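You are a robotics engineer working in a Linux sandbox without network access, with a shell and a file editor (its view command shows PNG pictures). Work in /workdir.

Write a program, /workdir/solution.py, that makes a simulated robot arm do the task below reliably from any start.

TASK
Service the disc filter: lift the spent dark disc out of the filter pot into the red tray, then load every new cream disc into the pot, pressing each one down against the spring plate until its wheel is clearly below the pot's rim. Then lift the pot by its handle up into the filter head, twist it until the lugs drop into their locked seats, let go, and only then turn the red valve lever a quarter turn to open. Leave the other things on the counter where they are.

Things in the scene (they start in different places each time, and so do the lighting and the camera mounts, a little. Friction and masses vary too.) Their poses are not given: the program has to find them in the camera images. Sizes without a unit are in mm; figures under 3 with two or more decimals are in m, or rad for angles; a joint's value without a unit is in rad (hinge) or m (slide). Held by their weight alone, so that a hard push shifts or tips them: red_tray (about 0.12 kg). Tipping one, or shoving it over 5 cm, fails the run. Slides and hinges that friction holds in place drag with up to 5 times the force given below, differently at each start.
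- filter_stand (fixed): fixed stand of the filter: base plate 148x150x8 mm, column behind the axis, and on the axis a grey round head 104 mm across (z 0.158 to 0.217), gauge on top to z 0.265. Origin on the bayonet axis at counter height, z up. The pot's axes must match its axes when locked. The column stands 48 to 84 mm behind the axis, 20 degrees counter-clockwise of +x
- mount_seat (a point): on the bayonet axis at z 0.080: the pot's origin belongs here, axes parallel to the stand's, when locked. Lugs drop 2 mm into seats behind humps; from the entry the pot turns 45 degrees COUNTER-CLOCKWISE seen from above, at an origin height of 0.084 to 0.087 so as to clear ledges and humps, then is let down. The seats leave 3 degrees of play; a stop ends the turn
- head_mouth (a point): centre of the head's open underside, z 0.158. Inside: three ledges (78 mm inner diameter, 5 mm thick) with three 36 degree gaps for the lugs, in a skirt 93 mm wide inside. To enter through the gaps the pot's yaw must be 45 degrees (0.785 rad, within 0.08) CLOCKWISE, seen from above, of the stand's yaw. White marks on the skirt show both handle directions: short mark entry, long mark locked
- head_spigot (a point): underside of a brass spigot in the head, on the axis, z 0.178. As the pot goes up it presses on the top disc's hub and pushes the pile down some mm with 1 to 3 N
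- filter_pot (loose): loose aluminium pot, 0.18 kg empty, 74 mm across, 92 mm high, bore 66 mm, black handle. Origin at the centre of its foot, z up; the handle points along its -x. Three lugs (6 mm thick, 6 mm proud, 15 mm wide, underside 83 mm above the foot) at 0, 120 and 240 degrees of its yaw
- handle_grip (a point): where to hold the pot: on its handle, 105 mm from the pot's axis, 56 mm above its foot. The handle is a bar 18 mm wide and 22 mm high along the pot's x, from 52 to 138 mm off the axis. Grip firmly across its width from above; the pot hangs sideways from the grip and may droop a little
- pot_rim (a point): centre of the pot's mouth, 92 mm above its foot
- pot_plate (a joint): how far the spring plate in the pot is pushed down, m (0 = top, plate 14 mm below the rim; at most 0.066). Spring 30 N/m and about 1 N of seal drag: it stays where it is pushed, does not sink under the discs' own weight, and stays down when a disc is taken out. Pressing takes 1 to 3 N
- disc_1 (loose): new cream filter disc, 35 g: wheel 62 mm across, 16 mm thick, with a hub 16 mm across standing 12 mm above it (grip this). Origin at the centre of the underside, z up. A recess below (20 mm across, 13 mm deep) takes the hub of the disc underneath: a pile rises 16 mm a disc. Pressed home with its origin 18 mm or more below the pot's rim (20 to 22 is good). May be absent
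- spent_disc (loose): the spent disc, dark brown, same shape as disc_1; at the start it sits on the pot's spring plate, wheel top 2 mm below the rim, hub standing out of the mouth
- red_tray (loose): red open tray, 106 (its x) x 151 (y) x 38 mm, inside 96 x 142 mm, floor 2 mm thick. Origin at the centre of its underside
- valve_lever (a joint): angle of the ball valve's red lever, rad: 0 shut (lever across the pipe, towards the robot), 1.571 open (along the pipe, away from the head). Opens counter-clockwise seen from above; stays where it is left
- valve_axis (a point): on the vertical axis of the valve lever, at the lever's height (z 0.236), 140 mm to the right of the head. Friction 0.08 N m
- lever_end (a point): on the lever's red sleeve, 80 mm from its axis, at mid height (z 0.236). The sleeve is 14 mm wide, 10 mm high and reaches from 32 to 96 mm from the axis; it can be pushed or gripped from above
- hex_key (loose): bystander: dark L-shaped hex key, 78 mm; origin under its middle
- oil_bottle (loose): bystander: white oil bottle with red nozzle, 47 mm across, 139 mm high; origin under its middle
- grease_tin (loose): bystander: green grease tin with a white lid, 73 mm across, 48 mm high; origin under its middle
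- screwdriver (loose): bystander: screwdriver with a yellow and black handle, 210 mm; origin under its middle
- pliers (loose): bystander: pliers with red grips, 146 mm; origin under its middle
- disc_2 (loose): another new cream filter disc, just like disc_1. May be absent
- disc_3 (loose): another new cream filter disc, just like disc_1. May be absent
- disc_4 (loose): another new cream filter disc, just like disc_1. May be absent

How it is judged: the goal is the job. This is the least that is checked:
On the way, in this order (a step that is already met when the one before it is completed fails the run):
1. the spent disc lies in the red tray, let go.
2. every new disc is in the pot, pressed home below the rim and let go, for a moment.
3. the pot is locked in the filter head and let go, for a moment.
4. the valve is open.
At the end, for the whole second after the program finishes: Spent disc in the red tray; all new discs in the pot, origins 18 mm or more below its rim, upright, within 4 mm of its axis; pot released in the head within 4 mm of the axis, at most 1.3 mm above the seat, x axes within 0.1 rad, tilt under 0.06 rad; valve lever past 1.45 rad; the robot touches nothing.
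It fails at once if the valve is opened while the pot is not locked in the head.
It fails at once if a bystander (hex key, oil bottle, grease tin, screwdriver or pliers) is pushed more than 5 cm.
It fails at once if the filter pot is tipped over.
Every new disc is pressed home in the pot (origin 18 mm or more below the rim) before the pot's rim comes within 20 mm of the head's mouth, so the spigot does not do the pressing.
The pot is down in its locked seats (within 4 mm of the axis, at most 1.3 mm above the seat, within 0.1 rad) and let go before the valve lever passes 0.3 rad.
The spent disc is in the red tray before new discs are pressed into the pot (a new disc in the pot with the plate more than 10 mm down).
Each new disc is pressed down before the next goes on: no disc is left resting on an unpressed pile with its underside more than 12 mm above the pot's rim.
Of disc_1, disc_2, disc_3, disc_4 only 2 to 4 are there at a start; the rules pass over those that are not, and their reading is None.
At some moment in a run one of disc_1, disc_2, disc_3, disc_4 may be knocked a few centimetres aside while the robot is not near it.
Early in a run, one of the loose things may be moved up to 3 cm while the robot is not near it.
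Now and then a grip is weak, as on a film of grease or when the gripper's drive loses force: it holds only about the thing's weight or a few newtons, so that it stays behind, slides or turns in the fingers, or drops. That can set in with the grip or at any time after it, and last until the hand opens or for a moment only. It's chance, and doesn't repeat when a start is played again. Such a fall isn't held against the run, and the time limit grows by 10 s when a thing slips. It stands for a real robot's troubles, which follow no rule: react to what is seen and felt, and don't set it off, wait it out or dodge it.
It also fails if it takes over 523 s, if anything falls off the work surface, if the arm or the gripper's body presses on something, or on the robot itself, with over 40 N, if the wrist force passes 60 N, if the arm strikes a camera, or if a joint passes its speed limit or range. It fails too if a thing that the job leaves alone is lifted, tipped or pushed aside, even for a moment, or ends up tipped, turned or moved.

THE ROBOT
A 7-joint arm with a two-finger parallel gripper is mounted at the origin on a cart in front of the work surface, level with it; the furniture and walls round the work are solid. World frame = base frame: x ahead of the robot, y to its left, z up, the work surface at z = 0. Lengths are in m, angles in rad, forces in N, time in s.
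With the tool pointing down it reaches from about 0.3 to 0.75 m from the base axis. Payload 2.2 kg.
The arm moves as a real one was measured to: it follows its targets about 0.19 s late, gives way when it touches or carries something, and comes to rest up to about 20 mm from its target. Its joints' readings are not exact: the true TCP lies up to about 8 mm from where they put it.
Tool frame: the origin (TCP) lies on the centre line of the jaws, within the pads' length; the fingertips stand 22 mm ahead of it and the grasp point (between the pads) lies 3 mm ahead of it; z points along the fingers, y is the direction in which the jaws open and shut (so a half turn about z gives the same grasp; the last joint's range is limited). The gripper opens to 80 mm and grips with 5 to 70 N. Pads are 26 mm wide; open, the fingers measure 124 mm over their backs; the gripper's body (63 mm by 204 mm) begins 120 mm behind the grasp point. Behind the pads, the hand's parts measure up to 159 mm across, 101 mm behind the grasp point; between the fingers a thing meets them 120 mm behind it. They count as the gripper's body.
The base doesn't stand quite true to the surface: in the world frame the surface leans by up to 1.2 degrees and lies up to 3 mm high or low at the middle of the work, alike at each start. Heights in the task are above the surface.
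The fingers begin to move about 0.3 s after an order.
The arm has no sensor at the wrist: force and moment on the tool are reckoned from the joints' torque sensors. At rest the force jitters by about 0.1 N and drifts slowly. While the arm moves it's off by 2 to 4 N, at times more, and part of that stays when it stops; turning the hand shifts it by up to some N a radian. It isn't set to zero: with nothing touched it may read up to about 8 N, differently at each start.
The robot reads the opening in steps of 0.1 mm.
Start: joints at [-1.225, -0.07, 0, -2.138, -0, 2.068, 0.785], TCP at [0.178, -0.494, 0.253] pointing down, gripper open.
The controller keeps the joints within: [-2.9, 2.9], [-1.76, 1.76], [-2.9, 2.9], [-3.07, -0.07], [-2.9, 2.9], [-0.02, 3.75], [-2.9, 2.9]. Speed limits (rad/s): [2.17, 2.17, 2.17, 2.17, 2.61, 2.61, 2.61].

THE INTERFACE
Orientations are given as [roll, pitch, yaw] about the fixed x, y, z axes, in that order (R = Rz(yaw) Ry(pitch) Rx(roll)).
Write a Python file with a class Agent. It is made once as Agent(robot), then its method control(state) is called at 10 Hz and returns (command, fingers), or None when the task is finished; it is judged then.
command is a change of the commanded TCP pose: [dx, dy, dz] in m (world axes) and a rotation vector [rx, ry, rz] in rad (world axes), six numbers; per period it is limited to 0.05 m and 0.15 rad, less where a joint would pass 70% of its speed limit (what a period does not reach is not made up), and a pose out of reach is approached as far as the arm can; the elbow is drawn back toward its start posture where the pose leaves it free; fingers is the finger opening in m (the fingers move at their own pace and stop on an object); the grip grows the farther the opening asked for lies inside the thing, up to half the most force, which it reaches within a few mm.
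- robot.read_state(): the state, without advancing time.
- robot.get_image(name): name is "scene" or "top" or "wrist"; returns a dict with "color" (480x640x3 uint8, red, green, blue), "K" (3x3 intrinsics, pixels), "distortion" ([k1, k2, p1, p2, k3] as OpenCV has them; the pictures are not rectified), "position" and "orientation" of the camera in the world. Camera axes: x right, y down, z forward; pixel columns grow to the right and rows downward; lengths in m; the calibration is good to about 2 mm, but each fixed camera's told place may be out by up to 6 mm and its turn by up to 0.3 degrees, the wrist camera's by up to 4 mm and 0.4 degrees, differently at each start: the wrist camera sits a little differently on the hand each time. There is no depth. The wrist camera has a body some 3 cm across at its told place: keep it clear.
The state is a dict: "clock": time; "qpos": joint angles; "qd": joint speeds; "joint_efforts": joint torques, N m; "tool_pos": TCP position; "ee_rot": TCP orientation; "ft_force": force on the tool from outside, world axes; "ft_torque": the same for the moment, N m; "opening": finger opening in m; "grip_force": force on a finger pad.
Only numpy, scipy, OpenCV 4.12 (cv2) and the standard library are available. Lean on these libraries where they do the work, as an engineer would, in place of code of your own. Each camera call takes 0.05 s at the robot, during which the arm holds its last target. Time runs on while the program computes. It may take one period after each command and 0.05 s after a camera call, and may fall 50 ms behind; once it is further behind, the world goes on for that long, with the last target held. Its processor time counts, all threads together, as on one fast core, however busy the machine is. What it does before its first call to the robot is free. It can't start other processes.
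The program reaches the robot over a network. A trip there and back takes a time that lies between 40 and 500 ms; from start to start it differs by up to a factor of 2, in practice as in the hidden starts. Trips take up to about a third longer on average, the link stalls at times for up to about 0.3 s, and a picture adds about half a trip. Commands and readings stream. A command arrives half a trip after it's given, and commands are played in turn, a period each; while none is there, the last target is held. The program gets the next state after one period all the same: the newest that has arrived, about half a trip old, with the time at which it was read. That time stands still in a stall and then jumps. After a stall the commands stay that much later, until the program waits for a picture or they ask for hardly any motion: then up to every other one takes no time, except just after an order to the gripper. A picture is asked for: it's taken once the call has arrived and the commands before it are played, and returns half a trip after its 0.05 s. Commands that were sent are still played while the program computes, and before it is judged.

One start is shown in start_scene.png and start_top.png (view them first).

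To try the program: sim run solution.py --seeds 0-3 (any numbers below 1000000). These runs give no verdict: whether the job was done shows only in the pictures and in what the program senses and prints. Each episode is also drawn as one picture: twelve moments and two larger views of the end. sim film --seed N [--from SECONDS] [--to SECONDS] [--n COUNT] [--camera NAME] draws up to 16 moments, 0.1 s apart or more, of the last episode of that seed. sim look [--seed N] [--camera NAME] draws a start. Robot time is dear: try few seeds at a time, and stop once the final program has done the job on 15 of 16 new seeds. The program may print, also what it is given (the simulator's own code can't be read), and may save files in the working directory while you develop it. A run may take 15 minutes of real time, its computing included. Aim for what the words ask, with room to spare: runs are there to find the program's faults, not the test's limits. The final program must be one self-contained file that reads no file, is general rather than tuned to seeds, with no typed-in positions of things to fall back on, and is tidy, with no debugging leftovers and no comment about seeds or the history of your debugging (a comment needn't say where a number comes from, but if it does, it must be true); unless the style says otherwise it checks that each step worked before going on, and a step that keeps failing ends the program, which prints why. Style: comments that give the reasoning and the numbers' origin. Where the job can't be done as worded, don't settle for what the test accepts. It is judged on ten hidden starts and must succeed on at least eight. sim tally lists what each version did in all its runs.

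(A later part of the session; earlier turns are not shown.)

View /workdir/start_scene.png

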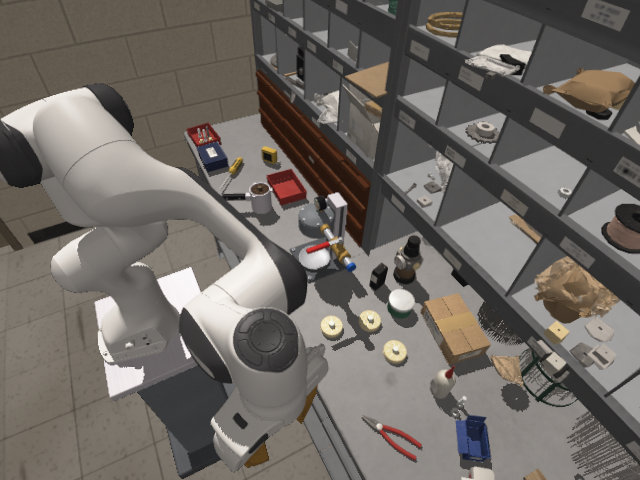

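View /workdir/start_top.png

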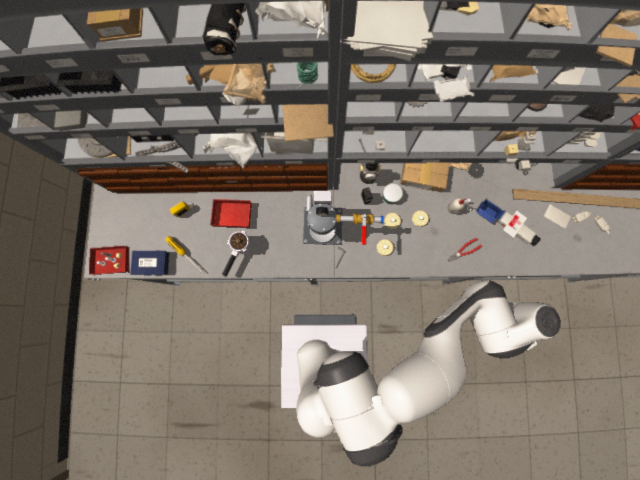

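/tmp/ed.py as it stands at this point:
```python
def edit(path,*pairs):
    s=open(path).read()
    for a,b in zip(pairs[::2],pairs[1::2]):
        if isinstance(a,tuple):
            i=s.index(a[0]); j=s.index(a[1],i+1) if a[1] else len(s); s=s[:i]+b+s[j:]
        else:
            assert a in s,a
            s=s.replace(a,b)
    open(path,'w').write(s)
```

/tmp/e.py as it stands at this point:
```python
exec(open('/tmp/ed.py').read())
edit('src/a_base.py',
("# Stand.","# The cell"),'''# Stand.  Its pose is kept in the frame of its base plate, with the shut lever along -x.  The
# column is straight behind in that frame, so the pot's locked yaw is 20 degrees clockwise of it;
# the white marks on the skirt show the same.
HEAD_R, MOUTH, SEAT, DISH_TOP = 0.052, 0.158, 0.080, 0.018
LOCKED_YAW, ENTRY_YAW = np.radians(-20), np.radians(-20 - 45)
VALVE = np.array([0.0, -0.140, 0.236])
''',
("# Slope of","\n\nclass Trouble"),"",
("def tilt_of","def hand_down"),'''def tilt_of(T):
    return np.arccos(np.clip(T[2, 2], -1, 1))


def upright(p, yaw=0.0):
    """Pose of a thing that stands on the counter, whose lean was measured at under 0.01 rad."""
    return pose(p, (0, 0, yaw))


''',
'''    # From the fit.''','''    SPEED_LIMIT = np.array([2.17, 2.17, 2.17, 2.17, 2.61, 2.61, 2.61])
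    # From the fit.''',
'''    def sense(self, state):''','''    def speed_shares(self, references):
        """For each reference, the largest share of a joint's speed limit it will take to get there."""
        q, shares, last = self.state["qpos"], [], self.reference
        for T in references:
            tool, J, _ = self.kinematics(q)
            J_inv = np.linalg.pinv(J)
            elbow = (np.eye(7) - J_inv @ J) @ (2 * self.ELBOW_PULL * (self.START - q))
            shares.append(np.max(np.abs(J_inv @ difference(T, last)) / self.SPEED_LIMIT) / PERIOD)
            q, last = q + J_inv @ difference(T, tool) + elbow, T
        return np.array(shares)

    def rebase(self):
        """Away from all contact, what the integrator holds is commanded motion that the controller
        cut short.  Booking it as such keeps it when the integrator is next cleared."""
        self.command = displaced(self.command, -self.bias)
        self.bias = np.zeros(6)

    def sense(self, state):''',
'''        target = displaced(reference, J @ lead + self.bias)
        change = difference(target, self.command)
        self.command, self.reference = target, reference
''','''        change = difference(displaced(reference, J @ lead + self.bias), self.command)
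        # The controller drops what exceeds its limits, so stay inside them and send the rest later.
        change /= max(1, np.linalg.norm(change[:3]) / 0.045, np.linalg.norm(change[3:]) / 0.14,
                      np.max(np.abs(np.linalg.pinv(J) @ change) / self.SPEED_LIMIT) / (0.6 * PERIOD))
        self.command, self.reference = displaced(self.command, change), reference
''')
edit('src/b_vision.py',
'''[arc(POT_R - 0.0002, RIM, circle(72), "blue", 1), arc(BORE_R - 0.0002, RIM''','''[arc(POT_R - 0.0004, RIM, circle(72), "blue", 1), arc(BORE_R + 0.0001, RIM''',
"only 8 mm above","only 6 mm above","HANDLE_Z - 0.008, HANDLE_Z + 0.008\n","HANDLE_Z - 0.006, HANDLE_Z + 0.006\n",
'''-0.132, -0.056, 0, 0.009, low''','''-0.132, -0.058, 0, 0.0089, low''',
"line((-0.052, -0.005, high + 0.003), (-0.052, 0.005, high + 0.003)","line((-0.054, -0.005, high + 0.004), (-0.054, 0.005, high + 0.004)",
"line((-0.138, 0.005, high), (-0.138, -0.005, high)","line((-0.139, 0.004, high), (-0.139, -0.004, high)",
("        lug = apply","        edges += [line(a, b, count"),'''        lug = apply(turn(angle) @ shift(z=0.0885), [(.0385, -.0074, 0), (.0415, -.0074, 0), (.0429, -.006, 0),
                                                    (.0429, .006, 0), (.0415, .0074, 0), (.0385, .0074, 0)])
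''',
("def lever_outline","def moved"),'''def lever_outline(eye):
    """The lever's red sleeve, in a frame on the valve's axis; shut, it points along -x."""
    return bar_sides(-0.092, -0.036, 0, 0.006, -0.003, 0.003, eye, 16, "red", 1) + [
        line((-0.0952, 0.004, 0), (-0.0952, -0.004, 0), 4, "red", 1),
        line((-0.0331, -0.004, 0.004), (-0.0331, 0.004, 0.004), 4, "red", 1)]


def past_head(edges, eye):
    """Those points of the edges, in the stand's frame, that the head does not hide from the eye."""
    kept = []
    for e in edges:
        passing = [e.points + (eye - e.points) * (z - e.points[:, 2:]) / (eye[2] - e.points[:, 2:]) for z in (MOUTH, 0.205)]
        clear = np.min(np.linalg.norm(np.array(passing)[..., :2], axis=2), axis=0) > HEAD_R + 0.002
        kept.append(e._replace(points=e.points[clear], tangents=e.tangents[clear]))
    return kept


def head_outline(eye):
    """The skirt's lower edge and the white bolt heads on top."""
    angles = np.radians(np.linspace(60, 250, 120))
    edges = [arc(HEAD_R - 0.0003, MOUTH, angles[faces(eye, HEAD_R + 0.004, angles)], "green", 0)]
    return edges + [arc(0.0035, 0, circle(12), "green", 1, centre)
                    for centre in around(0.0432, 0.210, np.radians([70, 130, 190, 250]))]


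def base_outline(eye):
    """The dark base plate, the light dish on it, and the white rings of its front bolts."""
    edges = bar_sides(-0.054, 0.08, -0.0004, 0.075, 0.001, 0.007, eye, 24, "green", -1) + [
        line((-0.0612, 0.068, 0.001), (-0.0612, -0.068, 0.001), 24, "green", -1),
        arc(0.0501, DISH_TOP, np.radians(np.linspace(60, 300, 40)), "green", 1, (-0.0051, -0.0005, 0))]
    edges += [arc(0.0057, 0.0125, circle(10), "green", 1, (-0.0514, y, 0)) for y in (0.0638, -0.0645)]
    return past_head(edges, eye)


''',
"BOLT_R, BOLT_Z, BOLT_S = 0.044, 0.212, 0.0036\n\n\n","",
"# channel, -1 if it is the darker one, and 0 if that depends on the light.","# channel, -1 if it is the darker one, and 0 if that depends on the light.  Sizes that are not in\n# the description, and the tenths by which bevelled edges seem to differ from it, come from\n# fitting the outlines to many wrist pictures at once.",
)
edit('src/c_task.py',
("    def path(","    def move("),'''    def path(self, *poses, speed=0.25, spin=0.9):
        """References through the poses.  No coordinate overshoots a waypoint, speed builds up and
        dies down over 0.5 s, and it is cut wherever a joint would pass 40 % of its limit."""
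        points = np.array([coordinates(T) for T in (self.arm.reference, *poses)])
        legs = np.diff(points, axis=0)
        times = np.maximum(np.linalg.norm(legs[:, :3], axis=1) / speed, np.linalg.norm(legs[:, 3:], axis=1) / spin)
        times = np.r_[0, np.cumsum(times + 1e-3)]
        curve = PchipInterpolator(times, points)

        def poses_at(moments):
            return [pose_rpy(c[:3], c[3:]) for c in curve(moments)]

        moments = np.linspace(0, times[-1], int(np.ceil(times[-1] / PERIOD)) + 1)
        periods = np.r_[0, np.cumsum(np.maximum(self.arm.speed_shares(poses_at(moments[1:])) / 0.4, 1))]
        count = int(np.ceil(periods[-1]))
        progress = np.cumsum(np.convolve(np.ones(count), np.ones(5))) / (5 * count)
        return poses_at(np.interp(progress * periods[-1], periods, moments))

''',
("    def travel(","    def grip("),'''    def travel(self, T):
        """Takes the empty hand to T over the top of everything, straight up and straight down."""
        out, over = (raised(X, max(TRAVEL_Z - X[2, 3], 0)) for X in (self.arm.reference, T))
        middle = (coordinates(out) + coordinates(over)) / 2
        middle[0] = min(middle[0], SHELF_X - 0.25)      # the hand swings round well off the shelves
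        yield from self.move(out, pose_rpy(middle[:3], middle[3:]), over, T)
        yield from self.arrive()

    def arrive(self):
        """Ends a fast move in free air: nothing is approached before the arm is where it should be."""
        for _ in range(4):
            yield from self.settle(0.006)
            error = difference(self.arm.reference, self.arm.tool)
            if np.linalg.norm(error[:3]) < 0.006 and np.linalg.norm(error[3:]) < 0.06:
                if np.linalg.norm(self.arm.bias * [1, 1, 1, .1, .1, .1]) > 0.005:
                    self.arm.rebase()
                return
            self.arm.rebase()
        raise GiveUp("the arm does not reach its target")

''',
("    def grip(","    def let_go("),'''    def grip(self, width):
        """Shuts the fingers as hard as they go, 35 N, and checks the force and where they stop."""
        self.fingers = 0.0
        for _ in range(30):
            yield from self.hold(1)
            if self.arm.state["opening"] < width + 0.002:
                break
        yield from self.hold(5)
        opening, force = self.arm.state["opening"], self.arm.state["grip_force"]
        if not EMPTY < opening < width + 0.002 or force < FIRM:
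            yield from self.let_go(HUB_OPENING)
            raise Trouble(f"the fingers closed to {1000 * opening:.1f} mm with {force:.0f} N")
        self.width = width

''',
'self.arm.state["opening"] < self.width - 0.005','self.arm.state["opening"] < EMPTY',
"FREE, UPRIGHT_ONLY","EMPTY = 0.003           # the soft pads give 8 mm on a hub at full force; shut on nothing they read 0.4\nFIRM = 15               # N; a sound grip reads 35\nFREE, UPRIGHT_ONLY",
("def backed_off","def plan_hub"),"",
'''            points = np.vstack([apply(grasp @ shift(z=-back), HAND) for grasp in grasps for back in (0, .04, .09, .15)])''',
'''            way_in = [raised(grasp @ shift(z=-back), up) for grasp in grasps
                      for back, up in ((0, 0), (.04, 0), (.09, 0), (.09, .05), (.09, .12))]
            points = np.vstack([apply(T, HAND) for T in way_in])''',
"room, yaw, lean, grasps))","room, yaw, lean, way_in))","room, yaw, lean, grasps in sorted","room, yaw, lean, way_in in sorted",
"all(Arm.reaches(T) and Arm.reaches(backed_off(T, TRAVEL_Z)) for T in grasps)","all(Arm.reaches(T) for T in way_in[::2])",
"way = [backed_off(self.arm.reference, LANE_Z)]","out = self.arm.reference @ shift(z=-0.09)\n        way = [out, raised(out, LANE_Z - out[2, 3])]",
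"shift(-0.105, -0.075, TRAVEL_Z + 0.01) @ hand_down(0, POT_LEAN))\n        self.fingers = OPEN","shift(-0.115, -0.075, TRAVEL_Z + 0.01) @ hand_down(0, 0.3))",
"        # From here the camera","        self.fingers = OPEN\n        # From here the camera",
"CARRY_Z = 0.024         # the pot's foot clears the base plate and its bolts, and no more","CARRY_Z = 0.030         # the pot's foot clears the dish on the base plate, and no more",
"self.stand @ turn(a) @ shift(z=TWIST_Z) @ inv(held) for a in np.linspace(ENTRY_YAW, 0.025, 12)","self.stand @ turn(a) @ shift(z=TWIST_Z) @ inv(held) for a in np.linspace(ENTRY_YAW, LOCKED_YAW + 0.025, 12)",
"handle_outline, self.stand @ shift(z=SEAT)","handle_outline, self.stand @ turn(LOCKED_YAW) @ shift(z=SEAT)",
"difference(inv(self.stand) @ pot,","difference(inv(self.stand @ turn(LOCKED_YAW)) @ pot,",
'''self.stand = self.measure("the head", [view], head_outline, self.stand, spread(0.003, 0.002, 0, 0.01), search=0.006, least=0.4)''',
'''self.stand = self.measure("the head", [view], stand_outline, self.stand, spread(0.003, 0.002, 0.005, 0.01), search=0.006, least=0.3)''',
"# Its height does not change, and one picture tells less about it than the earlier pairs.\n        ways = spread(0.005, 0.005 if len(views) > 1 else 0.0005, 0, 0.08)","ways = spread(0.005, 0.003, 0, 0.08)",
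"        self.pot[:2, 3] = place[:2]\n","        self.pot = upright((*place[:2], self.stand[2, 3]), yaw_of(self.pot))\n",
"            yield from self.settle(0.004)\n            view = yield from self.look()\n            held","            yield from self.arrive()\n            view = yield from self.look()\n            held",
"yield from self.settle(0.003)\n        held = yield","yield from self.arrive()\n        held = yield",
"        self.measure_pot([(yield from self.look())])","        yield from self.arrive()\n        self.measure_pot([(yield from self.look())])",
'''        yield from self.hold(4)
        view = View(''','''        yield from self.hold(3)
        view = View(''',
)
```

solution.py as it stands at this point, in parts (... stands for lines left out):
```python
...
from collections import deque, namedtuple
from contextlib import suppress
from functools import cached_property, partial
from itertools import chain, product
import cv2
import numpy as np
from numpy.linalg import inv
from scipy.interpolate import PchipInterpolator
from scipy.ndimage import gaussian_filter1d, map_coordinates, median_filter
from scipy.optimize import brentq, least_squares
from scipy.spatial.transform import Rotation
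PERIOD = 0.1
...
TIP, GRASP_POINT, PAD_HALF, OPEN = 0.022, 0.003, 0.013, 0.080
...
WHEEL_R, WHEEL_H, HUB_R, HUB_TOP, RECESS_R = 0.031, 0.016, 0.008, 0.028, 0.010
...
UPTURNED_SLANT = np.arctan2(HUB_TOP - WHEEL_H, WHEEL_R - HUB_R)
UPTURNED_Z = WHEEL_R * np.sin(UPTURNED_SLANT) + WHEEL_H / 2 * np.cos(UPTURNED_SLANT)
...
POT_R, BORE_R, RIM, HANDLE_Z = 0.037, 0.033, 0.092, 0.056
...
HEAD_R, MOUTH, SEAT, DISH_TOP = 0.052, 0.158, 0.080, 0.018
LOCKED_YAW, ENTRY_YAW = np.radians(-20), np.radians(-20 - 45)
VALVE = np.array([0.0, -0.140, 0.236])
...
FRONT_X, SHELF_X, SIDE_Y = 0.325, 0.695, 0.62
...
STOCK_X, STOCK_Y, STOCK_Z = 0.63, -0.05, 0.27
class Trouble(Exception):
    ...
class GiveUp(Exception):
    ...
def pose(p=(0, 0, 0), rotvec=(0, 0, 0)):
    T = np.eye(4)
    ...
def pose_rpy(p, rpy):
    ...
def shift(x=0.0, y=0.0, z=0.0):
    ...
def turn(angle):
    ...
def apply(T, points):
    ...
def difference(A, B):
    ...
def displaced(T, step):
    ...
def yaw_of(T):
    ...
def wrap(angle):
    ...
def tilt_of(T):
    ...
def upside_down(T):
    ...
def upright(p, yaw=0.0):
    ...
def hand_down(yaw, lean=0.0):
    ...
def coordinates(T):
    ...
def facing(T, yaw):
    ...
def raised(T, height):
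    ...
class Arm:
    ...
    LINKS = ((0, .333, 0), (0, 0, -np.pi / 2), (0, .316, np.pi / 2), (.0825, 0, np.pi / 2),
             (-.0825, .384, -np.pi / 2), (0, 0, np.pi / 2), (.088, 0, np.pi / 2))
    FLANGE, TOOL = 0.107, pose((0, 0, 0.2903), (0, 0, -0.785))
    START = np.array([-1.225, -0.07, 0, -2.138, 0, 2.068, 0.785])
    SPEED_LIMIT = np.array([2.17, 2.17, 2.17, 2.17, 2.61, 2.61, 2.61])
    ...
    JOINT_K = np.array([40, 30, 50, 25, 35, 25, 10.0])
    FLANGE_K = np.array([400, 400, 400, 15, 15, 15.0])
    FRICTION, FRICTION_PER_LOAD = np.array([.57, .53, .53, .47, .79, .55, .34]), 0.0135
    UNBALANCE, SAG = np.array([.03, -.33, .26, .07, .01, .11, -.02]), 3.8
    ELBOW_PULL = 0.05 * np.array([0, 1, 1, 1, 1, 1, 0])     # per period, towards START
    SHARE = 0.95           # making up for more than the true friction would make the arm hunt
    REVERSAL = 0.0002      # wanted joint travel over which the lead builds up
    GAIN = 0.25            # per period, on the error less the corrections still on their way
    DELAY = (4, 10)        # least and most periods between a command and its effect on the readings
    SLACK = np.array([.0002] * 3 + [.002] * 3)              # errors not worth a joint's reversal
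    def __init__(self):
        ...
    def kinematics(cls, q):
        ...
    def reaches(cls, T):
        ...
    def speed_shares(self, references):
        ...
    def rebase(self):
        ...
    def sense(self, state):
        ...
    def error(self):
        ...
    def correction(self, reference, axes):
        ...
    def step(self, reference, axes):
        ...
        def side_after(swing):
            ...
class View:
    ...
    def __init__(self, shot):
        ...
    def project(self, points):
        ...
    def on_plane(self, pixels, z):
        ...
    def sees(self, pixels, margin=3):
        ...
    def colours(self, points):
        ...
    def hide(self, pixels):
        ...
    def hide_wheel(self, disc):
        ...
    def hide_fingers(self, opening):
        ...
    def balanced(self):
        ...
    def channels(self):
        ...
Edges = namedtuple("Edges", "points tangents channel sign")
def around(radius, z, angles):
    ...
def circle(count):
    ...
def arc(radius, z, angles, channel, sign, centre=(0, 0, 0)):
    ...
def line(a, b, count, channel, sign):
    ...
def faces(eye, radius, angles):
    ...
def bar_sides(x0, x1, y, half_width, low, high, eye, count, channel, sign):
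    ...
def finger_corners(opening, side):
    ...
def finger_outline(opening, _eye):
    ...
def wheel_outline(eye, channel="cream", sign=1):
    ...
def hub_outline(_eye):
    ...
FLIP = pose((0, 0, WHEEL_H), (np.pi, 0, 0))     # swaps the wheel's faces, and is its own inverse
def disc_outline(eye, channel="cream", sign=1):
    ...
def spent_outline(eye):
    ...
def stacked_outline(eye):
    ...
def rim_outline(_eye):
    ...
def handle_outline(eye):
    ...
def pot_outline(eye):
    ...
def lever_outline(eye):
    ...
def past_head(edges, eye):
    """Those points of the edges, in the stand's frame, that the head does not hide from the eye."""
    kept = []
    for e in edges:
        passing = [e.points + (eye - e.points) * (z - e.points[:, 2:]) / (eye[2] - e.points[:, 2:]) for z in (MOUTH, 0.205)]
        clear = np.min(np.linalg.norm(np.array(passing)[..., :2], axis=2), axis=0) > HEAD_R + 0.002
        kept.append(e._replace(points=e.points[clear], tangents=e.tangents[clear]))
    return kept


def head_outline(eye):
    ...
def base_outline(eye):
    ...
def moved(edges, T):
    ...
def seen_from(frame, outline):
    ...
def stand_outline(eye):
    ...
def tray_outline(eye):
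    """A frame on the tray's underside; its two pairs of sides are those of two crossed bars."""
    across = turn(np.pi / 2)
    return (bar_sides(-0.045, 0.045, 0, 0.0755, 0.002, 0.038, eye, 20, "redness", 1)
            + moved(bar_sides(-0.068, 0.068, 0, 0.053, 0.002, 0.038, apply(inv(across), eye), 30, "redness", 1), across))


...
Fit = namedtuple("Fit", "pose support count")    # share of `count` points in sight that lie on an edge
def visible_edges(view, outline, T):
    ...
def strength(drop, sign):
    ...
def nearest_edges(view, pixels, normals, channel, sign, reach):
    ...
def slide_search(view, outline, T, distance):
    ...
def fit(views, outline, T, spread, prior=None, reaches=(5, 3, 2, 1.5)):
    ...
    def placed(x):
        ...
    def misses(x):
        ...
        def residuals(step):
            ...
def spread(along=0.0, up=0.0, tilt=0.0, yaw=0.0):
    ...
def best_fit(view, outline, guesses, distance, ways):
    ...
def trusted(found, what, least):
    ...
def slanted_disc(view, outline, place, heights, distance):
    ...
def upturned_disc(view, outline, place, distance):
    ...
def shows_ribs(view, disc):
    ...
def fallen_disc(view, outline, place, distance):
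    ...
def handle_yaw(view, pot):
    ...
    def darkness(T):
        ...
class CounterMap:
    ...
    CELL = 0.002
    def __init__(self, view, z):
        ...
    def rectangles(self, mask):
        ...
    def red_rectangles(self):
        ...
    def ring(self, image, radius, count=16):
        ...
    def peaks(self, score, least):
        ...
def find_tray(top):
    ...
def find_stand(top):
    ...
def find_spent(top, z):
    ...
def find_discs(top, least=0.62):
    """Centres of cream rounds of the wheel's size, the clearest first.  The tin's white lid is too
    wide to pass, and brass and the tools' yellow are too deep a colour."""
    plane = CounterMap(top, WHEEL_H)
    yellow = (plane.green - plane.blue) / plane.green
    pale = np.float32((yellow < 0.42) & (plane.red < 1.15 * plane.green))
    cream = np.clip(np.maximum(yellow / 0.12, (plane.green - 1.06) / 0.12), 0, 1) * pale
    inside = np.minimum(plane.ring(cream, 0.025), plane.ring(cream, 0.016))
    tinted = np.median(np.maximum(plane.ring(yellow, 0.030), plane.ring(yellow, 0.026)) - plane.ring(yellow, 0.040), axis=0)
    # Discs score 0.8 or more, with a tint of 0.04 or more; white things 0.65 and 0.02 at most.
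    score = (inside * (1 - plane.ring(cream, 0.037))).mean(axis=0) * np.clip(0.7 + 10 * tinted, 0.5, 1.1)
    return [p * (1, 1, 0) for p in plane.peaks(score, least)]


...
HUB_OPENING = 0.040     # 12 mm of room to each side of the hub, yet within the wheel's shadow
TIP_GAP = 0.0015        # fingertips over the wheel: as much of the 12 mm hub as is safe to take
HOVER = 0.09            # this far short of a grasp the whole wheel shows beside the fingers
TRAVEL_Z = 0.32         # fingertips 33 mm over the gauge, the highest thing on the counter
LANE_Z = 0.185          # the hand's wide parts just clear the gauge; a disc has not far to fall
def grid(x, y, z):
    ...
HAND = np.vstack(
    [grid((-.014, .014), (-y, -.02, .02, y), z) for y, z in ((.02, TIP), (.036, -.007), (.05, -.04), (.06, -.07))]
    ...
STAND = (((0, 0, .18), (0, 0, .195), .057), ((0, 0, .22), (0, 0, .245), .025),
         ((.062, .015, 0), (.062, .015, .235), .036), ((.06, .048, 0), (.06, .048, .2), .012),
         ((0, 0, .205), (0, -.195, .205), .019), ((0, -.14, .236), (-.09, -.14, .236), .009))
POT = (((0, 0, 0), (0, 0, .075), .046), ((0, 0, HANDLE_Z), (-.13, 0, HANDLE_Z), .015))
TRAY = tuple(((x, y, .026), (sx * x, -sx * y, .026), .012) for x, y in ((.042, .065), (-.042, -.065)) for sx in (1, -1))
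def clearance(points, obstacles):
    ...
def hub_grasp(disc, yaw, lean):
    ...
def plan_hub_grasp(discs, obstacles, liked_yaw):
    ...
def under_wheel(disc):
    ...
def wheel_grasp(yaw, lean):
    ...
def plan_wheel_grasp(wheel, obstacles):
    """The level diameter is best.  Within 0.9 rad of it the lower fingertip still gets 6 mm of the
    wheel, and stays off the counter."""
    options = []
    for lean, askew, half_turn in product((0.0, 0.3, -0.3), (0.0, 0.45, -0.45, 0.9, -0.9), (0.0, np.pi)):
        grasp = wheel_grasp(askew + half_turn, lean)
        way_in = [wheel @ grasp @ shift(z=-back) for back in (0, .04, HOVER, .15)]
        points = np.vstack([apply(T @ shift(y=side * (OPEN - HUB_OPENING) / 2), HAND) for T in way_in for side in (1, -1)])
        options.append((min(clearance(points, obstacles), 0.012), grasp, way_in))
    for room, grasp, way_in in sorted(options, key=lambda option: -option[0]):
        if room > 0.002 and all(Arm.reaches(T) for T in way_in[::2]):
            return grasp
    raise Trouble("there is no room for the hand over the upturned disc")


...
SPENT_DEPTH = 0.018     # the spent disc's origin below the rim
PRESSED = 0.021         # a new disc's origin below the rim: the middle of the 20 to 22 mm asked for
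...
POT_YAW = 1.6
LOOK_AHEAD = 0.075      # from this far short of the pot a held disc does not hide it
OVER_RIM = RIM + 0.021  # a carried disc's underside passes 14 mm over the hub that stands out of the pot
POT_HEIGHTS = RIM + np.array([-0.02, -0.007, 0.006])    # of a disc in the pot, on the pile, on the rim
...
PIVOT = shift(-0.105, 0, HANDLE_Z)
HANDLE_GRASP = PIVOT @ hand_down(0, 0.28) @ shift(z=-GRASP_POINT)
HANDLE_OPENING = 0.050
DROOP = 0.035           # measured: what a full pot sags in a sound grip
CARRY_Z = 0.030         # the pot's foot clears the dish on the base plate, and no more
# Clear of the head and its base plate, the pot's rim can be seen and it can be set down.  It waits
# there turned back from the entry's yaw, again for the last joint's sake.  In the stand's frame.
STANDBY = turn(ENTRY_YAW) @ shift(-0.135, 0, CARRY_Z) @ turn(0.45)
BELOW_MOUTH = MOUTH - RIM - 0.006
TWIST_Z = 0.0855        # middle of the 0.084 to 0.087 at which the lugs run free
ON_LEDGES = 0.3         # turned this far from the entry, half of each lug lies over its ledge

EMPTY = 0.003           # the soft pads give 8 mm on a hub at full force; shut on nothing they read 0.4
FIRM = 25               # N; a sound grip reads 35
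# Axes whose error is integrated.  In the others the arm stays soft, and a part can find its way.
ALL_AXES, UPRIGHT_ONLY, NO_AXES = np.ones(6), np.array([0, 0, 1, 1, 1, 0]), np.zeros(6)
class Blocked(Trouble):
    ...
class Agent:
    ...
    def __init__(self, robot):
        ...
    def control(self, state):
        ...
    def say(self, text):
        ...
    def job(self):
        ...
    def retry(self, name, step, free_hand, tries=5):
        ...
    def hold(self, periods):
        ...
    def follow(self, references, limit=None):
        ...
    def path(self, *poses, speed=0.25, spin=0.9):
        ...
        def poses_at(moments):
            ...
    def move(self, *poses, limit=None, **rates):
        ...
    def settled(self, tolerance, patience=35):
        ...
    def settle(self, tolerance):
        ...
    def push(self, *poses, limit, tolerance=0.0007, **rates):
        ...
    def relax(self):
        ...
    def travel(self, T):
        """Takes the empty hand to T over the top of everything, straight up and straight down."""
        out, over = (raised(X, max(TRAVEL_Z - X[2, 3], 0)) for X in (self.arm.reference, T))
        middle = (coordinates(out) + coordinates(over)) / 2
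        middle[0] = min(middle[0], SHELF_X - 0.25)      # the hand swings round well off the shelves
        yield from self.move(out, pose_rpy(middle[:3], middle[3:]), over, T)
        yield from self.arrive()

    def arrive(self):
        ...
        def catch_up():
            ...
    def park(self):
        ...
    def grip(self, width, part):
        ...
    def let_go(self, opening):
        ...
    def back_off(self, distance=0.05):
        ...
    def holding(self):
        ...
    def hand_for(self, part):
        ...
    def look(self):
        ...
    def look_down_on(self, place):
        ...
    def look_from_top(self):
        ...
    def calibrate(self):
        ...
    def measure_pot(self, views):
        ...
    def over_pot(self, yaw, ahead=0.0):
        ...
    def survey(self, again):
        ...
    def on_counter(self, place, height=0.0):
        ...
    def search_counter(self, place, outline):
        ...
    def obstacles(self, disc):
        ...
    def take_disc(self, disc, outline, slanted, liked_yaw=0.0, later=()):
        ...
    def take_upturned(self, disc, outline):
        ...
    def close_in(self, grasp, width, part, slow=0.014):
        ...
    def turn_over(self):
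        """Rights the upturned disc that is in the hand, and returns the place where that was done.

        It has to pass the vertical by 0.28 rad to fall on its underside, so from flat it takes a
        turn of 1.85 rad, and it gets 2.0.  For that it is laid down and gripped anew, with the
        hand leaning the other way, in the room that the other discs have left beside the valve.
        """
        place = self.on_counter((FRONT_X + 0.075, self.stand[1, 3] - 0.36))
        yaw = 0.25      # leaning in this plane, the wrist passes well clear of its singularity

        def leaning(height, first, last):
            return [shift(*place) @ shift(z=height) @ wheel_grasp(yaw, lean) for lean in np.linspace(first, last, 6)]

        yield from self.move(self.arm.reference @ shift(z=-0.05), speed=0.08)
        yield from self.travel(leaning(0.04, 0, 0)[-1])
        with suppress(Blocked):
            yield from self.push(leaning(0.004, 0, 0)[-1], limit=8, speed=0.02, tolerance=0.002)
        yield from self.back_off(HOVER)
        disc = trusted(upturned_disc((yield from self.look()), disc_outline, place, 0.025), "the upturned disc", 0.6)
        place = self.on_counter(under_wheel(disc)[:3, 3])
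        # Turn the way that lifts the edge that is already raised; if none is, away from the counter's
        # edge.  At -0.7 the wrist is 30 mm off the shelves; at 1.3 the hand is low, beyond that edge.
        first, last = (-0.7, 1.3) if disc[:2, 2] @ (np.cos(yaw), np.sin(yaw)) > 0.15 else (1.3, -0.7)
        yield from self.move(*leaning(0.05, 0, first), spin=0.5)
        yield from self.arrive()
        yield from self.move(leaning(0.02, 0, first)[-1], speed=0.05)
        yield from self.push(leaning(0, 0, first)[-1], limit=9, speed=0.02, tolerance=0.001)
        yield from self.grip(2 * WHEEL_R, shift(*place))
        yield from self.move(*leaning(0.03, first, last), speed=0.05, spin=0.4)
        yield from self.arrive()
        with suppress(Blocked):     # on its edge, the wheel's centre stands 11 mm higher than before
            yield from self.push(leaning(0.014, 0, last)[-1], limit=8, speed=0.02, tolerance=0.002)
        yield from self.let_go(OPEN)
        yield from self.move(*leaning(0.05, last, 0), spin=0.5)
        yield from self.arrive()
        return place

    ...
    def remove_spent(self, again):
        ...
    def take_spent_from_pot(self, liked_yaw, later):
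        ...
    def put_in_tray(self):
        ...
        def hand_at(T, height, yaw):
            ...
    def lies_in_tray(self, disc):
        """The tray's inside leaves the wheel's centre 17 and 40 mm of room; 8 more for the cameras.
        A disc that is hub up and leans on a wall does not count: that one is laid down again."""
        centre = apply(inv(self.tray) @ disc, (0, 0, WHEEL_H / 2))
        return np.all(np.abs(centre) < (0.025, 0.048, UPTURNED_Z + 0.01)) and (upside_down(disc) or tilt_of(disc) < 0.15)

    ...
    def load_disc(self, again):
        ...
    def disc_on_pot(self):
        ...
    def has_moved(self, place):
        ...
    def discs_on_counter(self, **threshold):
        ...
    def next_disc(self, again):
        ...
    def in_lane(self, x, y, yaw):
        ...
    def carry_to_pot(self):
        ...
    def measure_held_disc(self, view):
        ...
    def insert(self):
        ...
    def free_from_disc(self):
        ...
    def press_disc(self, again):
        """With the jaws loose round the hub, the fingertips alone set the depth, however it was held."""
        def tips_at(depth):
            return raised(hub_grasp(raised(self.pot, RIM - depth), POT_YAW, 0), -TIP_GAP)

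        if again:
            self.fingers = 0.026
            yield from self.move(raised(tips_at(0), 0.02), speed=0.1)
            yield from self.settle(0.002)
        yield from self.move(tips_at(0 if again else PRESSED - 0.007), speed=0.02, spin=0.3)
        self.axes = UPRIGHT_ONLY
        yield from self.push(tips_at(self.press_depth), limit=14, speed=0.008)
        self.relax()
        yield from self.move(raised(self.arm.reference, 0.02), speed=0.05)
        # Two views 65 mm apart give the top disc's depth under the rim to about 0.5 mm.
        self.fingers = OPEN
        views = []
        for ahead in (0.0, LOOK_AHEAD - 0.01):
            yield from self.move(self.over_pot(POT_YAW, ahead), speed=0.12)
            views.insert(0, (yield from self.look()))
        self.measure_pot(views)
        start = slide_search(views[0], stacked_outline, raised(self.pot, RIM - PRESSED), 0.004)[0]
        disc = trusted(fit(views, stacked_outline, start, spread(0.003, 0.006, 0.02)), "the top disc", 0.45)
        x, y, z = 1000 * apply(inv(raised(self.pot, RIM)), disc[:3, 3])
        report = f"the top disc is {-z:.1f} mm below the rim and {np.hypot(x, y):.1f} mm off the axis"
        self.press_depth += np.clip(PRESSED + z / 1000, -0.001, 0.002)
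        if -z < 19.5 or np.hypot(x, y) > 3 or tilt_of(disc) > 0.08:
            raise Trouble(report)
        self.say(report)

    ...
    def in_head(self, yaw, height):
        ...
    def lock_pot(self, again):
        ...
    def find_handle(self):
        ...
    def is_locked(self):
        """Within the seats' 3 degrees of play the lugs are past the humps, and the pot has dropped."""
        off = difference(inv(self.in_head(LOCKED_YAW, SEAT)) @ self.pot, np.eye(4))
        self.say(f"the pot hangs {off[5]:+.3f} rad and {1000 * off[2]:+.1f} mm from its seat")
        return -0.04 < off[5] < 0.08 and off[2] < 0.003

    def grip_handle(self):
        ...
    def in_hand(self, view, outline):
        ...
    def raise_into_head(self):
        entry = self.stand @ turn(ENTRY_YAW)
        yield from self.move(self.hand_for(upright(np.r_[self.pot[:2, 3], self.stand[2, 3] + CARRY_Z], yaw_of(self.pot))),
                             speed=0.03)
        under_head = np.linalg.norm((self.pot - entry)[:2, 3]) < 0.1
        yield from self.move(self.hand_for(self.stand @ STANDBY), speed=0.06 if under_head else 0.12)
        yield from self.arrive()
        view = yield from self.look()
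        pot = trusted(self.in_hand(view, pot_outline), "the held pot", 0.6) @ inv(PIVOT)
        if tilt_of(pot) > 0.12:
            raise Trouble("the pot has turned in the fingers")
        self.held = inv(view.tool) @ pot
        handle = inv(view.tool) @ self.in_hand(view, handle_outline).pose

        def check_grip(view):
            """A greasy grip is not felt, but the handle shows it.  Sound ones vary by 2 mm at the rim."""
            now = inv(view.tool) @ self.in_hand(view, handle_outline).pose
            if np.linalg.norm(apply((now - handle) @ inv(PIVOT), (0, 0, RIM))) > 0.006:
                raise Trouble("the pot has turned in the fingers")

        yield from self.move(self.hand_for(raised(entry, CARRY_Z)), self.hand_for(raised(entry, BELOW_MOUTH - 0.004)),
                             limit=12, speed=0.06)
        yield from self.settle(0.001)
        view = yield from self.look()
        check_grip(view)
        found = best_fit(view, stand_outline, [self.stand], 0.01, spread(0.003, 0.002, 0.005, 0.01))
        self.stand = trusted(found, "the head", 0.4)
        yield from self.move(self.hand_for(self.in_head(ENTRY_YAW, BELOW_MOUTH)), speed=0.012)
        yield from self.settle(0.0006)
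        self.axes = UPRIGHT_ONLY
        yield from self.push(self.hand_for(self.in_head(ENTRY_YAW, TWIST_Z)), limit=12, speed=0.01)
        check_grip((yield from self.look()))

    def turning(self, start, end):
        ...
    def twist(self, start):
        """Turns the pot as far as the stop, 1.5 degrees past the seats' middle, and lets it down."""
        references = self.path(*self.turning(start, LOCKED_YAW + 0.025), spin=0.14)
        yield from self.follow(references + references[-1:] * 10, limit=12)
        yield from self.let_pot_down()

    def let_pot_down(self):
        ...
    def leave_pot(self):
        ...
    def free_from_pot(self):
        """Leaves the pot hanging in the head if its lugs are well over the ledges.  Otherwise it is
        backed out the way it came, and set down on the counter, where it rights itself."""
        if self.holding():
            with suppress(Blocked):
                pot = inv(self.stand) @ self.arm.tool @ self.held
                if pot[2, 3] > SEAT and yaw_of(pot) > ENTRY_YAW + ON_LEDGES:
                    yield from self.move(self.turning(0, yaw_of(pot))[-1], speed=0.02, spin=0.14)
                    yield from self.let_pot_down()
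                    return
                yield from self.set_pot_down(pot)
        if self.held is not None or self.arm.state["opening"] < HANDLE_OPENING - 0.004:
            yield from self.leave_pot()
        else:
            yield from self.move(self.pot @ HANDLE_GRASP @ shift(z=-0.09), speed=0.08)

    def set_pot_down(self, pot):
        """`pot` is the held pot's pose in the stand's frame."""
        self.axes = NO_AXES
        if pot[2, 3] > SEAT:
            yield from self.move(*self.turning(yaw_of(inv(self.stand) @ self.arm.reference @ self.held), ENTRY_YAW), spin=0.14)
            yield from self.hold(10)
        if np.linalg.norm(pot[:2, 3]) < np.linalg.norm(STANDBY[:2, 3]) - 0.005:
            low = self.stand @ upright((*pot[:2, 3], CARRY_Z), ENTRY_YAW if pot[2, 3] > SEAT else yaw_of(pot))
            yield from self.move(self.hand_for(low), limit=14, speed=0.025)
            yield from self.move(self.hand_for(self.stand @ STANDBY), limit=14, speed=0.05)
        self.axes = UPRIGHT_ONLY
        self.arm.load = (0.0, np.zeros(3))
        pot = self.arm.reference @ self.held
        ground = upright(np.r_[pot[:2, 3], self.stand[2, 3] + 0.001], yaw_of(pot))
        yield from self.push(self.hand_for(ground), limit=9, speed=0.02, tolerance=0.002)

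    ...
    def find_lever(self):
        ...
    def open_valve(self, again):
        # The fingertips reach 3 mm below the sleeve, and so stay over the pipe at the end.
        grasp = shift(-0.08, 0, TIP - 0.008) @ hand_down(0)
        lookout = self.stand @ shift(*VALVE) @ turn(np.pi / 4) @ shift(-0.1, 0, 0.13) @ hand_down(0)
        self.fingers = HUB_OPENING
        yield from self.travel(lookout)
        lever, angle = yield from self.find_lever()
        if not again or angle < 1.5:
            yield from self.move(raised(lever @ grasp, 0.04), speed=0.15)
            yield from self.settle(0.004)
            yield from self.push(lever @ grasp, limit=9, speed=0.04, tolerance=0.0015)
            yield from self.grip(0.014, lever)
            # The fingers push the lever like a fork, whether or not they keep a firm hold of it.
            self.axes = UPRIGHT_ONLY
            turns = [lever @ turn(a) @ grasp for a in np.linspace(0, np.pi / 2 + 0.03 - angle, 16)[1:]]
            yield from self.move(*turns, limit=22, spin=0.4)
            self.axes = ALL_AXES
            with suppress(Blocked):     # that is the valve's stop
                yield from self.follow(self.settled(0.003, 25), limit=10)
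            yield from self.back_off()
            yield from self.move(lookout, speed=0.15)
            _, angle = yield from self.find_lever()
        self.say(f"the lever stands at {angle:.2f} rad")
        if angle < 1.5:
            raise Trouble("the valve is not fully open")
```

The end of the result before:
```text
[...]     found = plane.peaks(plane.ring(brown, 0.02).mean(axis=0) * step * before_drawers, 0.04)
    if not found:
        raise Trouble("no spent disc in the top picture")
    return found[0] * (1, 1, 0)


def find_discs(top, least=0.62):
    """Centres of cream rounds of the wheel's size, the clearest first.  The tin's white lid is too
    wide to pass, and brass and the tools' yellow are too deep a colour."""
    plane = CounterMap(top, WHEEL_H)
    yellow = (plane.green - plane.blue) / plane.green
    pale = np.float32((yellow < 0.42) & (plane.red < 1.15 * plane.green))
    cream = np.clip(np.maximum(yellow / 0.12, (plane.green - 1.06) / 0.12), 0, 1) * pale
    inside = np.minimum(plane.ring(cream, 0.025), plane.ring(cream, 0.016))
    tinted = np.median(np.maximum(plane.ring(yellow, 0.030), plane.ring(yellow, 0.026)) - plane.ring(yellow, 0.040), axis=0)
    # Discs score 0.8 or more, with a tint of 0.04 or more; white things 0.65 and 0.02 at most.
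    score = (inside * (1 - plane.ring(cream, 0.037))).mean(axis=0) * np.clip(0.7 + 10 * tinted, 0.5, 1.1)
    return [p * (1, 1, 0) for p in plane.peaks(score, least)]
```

```bash
cd /workdir && cat > /tmp/e.py <<'EOF'
import sys; sys.path.insert(0,'/tmp')
from ed import edit
edit('src/b_vision.py',
'''        passing = [e.points + (eye - e.points) * (z - e.points[:, 2:]) / (eye[2] - e.points[:, 2:]) for z in (MOUTH, 0.205)]
''','''        height = e.points[:, 2:]
        passing = [e.points + (eye - e.points) * (z - height) / (eye[2] - height) for z in (MOUTH, 0.205)]
''',
'''    return (bar_sides(-0.045, 0.045, 0, 0.0755, 0.002, 0.038, eye, 20, "redness", 1)
            + moved(bar_sides(-0.068, 0.068, 0, 0.053, 0.002, 0.038, apply(inv(across), eye), 30, "redness", 1), across))
''','''    short_sides = bar_sides(-0.045, 0.045, 0, 0.0755, 0.002, 0.038, eye, 20, "redness", 1)
    long_sides = bar_sides(-0.068, 0.068, 0, 0.053, 0.002, 0.038, apply(inv(across), eye), 30, "redness", 1)
    return short_sides + moved(long_sides, across)
''',
'''    tinted = np.median(np.maximum(plane.ring(yellow, 0.030), plane.ring(yellow, 0.026)) - plane.ring(yellow, 0.040), axis=0)
''','''    edge = np.maximum(plane.ring(yellow, 0.030), plane.ring(yellow, 0.026))
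    tinted = np.median(edge - plane.ring(yellow, 0.040), axis=0)
''')
edit('src/c_task.py',
'''        points = np.vstack([apply(T @ shift(y=side * (OPEN - HUB_OPENING) / 2), HAND) for T in way_in for side in (1, -1)])
''','''        points = np.vstack([apply(T @ shift(y=side * (OPEN - HUB_OPENING) / 2), HAND)
                            for T in way_in for side in (1, -1)])
''',
'''        return np.all(np.abs(centre) < (0.025, 0.048, UPTURNED_Z + 0.01)) and (upside_down(disc) or tilt_of(disc) < 0.15)
''','''        inside = np.all(np.abs(centre) < (0.025, 0.048, UPTURNED_Z + 0.01))
        return inside and (upside_down(disc) or tilt_of(disc) < 0.15)
''',
'''        yield from self.move(self.hand_for(upright(np.r_[self.pot[:2, 3], self.stand[2, 3] + CARRY_Z], yaw_of(self.pot))),
                             speed=0.03)
''','''        lifted = upright(np.r_[self.pot[:2, 3], self.stand[2, 3] + CARRY_Z], yaw_of(self.pot))
        yield from self.move(self.hand_for(lifted), speed=0.03)
''',
'''            yield from self.move(*self.turning(yaw_of(inv(self.stand) @ self.arm.reference @ self.held), ENTRY_YAW), spin=0.14)
''','''            asked = inv(self.stand) @ self.arm.reference @ self.held
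            yield from self.move(*self.turning(yaw_of(asked), ENTRY_YAW), spin=0.14)
''',
'return -0.04 < off[5] < 0.08','return -0.025 < off[5] < 0.08',
'"""Turns the pot as far as the stop, 1.5 degrees past the seats\' middle, and lets it down."""',
'"""Turns the pot 1.5 degrees past the locked yaw, half the seats\' play, and lets it down."""',
'Takes the empty hand to T','Takes the hand to T',
'the wrist is 30 mm off the shelves','the wrist is 25 mm off the shelves',
"# Two views 65 mm apart give the top disc's depth under the rim to about 0.5 mm.",
"# One view cannot tell the top disc's depth from its offset; two, 65 mm apart, can.",
'# that is the valve\'s stop','# the turn aims 0.03 rad past open, so it may meet a stop',
'BELOW_MOUTH = MOUTH - RIM - 0.006\n','BELOW_MOUTH = MOUTH - RIM - 0.006       # the pot\'s height with its rim 6 mm short of the mouth\n',
'self.move(self.turning(0, yaw_of(pot))[-1], speed','self.move(self.hand_for(self.in_head(yaw_of(pot), TWIST_Z)), speed',
)
EOF
python3 /tmp/e.py && cat src/a_base.py src/b_vision.py src/c_task.py > solution.py && awk 'length>120{print FILENAME": "FNR}' solution.py; python3 - <<'EOF'
import ast,re
s=open('/workdir/solution.py').read(); t=ast.parse(s)
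names=set()
for n in ast.walk(t):
    if isinstance(n,(ast.FunctionDef,ast.ClassDef)): names.add(n.name)
    if isinstance(n,ast.Name) and isinstance(n.ctx,ast.Store): names.add(n.id)
    if isinstance(n,ast.alias): names.add(n.asname or n.name)
    if isinstance(n,ast.Attribute) and isinstance(n.ctx,ast.Store): names.add(n.attr)
print([n for n in names if len(re.findall(r'\b'+n+r'\b',s))<2])
EOF
sim tally | tail -30; sim run --help
```

```text
['control', 'Agent']
versions 1-13: 33 runs
version 14, dev/_run.py: 1 runs, on seeds 9; peak wrist force 2 N, highest fall 102 mm, largest shift of a thing to be left alone 6 mm
version 15, dev/_run.py: 1 runs, on seeds 9; peak wrist force 2 N, highest fall 43 mm, largest shift of a thing to be left alone 6 mm
version 16, dev/_run.py: 1 runs, on seeds 9; peak wrist force 3 N, highest fall 44 mm, largest shift of a thing to be left alone 6 mm
version 17, dev/_run.py: 1 runs, on seeds 9; peak wrist force 2 N, highest fall 53 mm, largest shift of a thing to be left alone 6 mm
version 18, dev/_run.py: 1 runs, on seeds 9; peak wrist force 3 N, highest fall 108 mm, largest shift of a thing to be left alone 6 mm
version 19, dev/_run.py: 1 runs, on seeds 2; peak wrist force 2 N, highest fall 641 mm, largest shift of a thing to be left alone 6 mm
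version 20, dev/_run.py: 1 runs, on seeds 2; peak wrist force 4 N, highest fall 0 mm, largest shift of a thing to be left alone 6 mm
version 21, dev/_run.py: 1 runs, on seeds 2; peak wrist force 4 N, highest fall 1 mm, largest shift of a thing to be left alone 6 mm
version 22, dev/_run.py: 1 runs, on seeds 2; peak wrist force 2 N, highest fall 4 mm, largest shift of a thing to be left alone 6 mm
version 23, dev/_run.py: 1 runs, on seeds 2; peak wrist force 42 N, highest fall 17 mm, largest shift of a thing to be left alone 6 mm
version 24, dev/_run.py: 1 runs, on seeds 2; peak wrist force 4 N, highest fall 6 mm, largest shift of a thing to be left alone 6 mm
version 25, dev/_run.py: 1 runs, on seeds 15; peak wrist force 3 N, highest fall 44 mm, largest shift of a thing to be left alone 6 mm
The program as it stands hasn't run.
usage: sim run [-h] [--seeds SEEDS] [--film] program

positional arguments:
  program

options:
  -h, --help     show this help message and exit
  --seeds SEEDS
  --film
```

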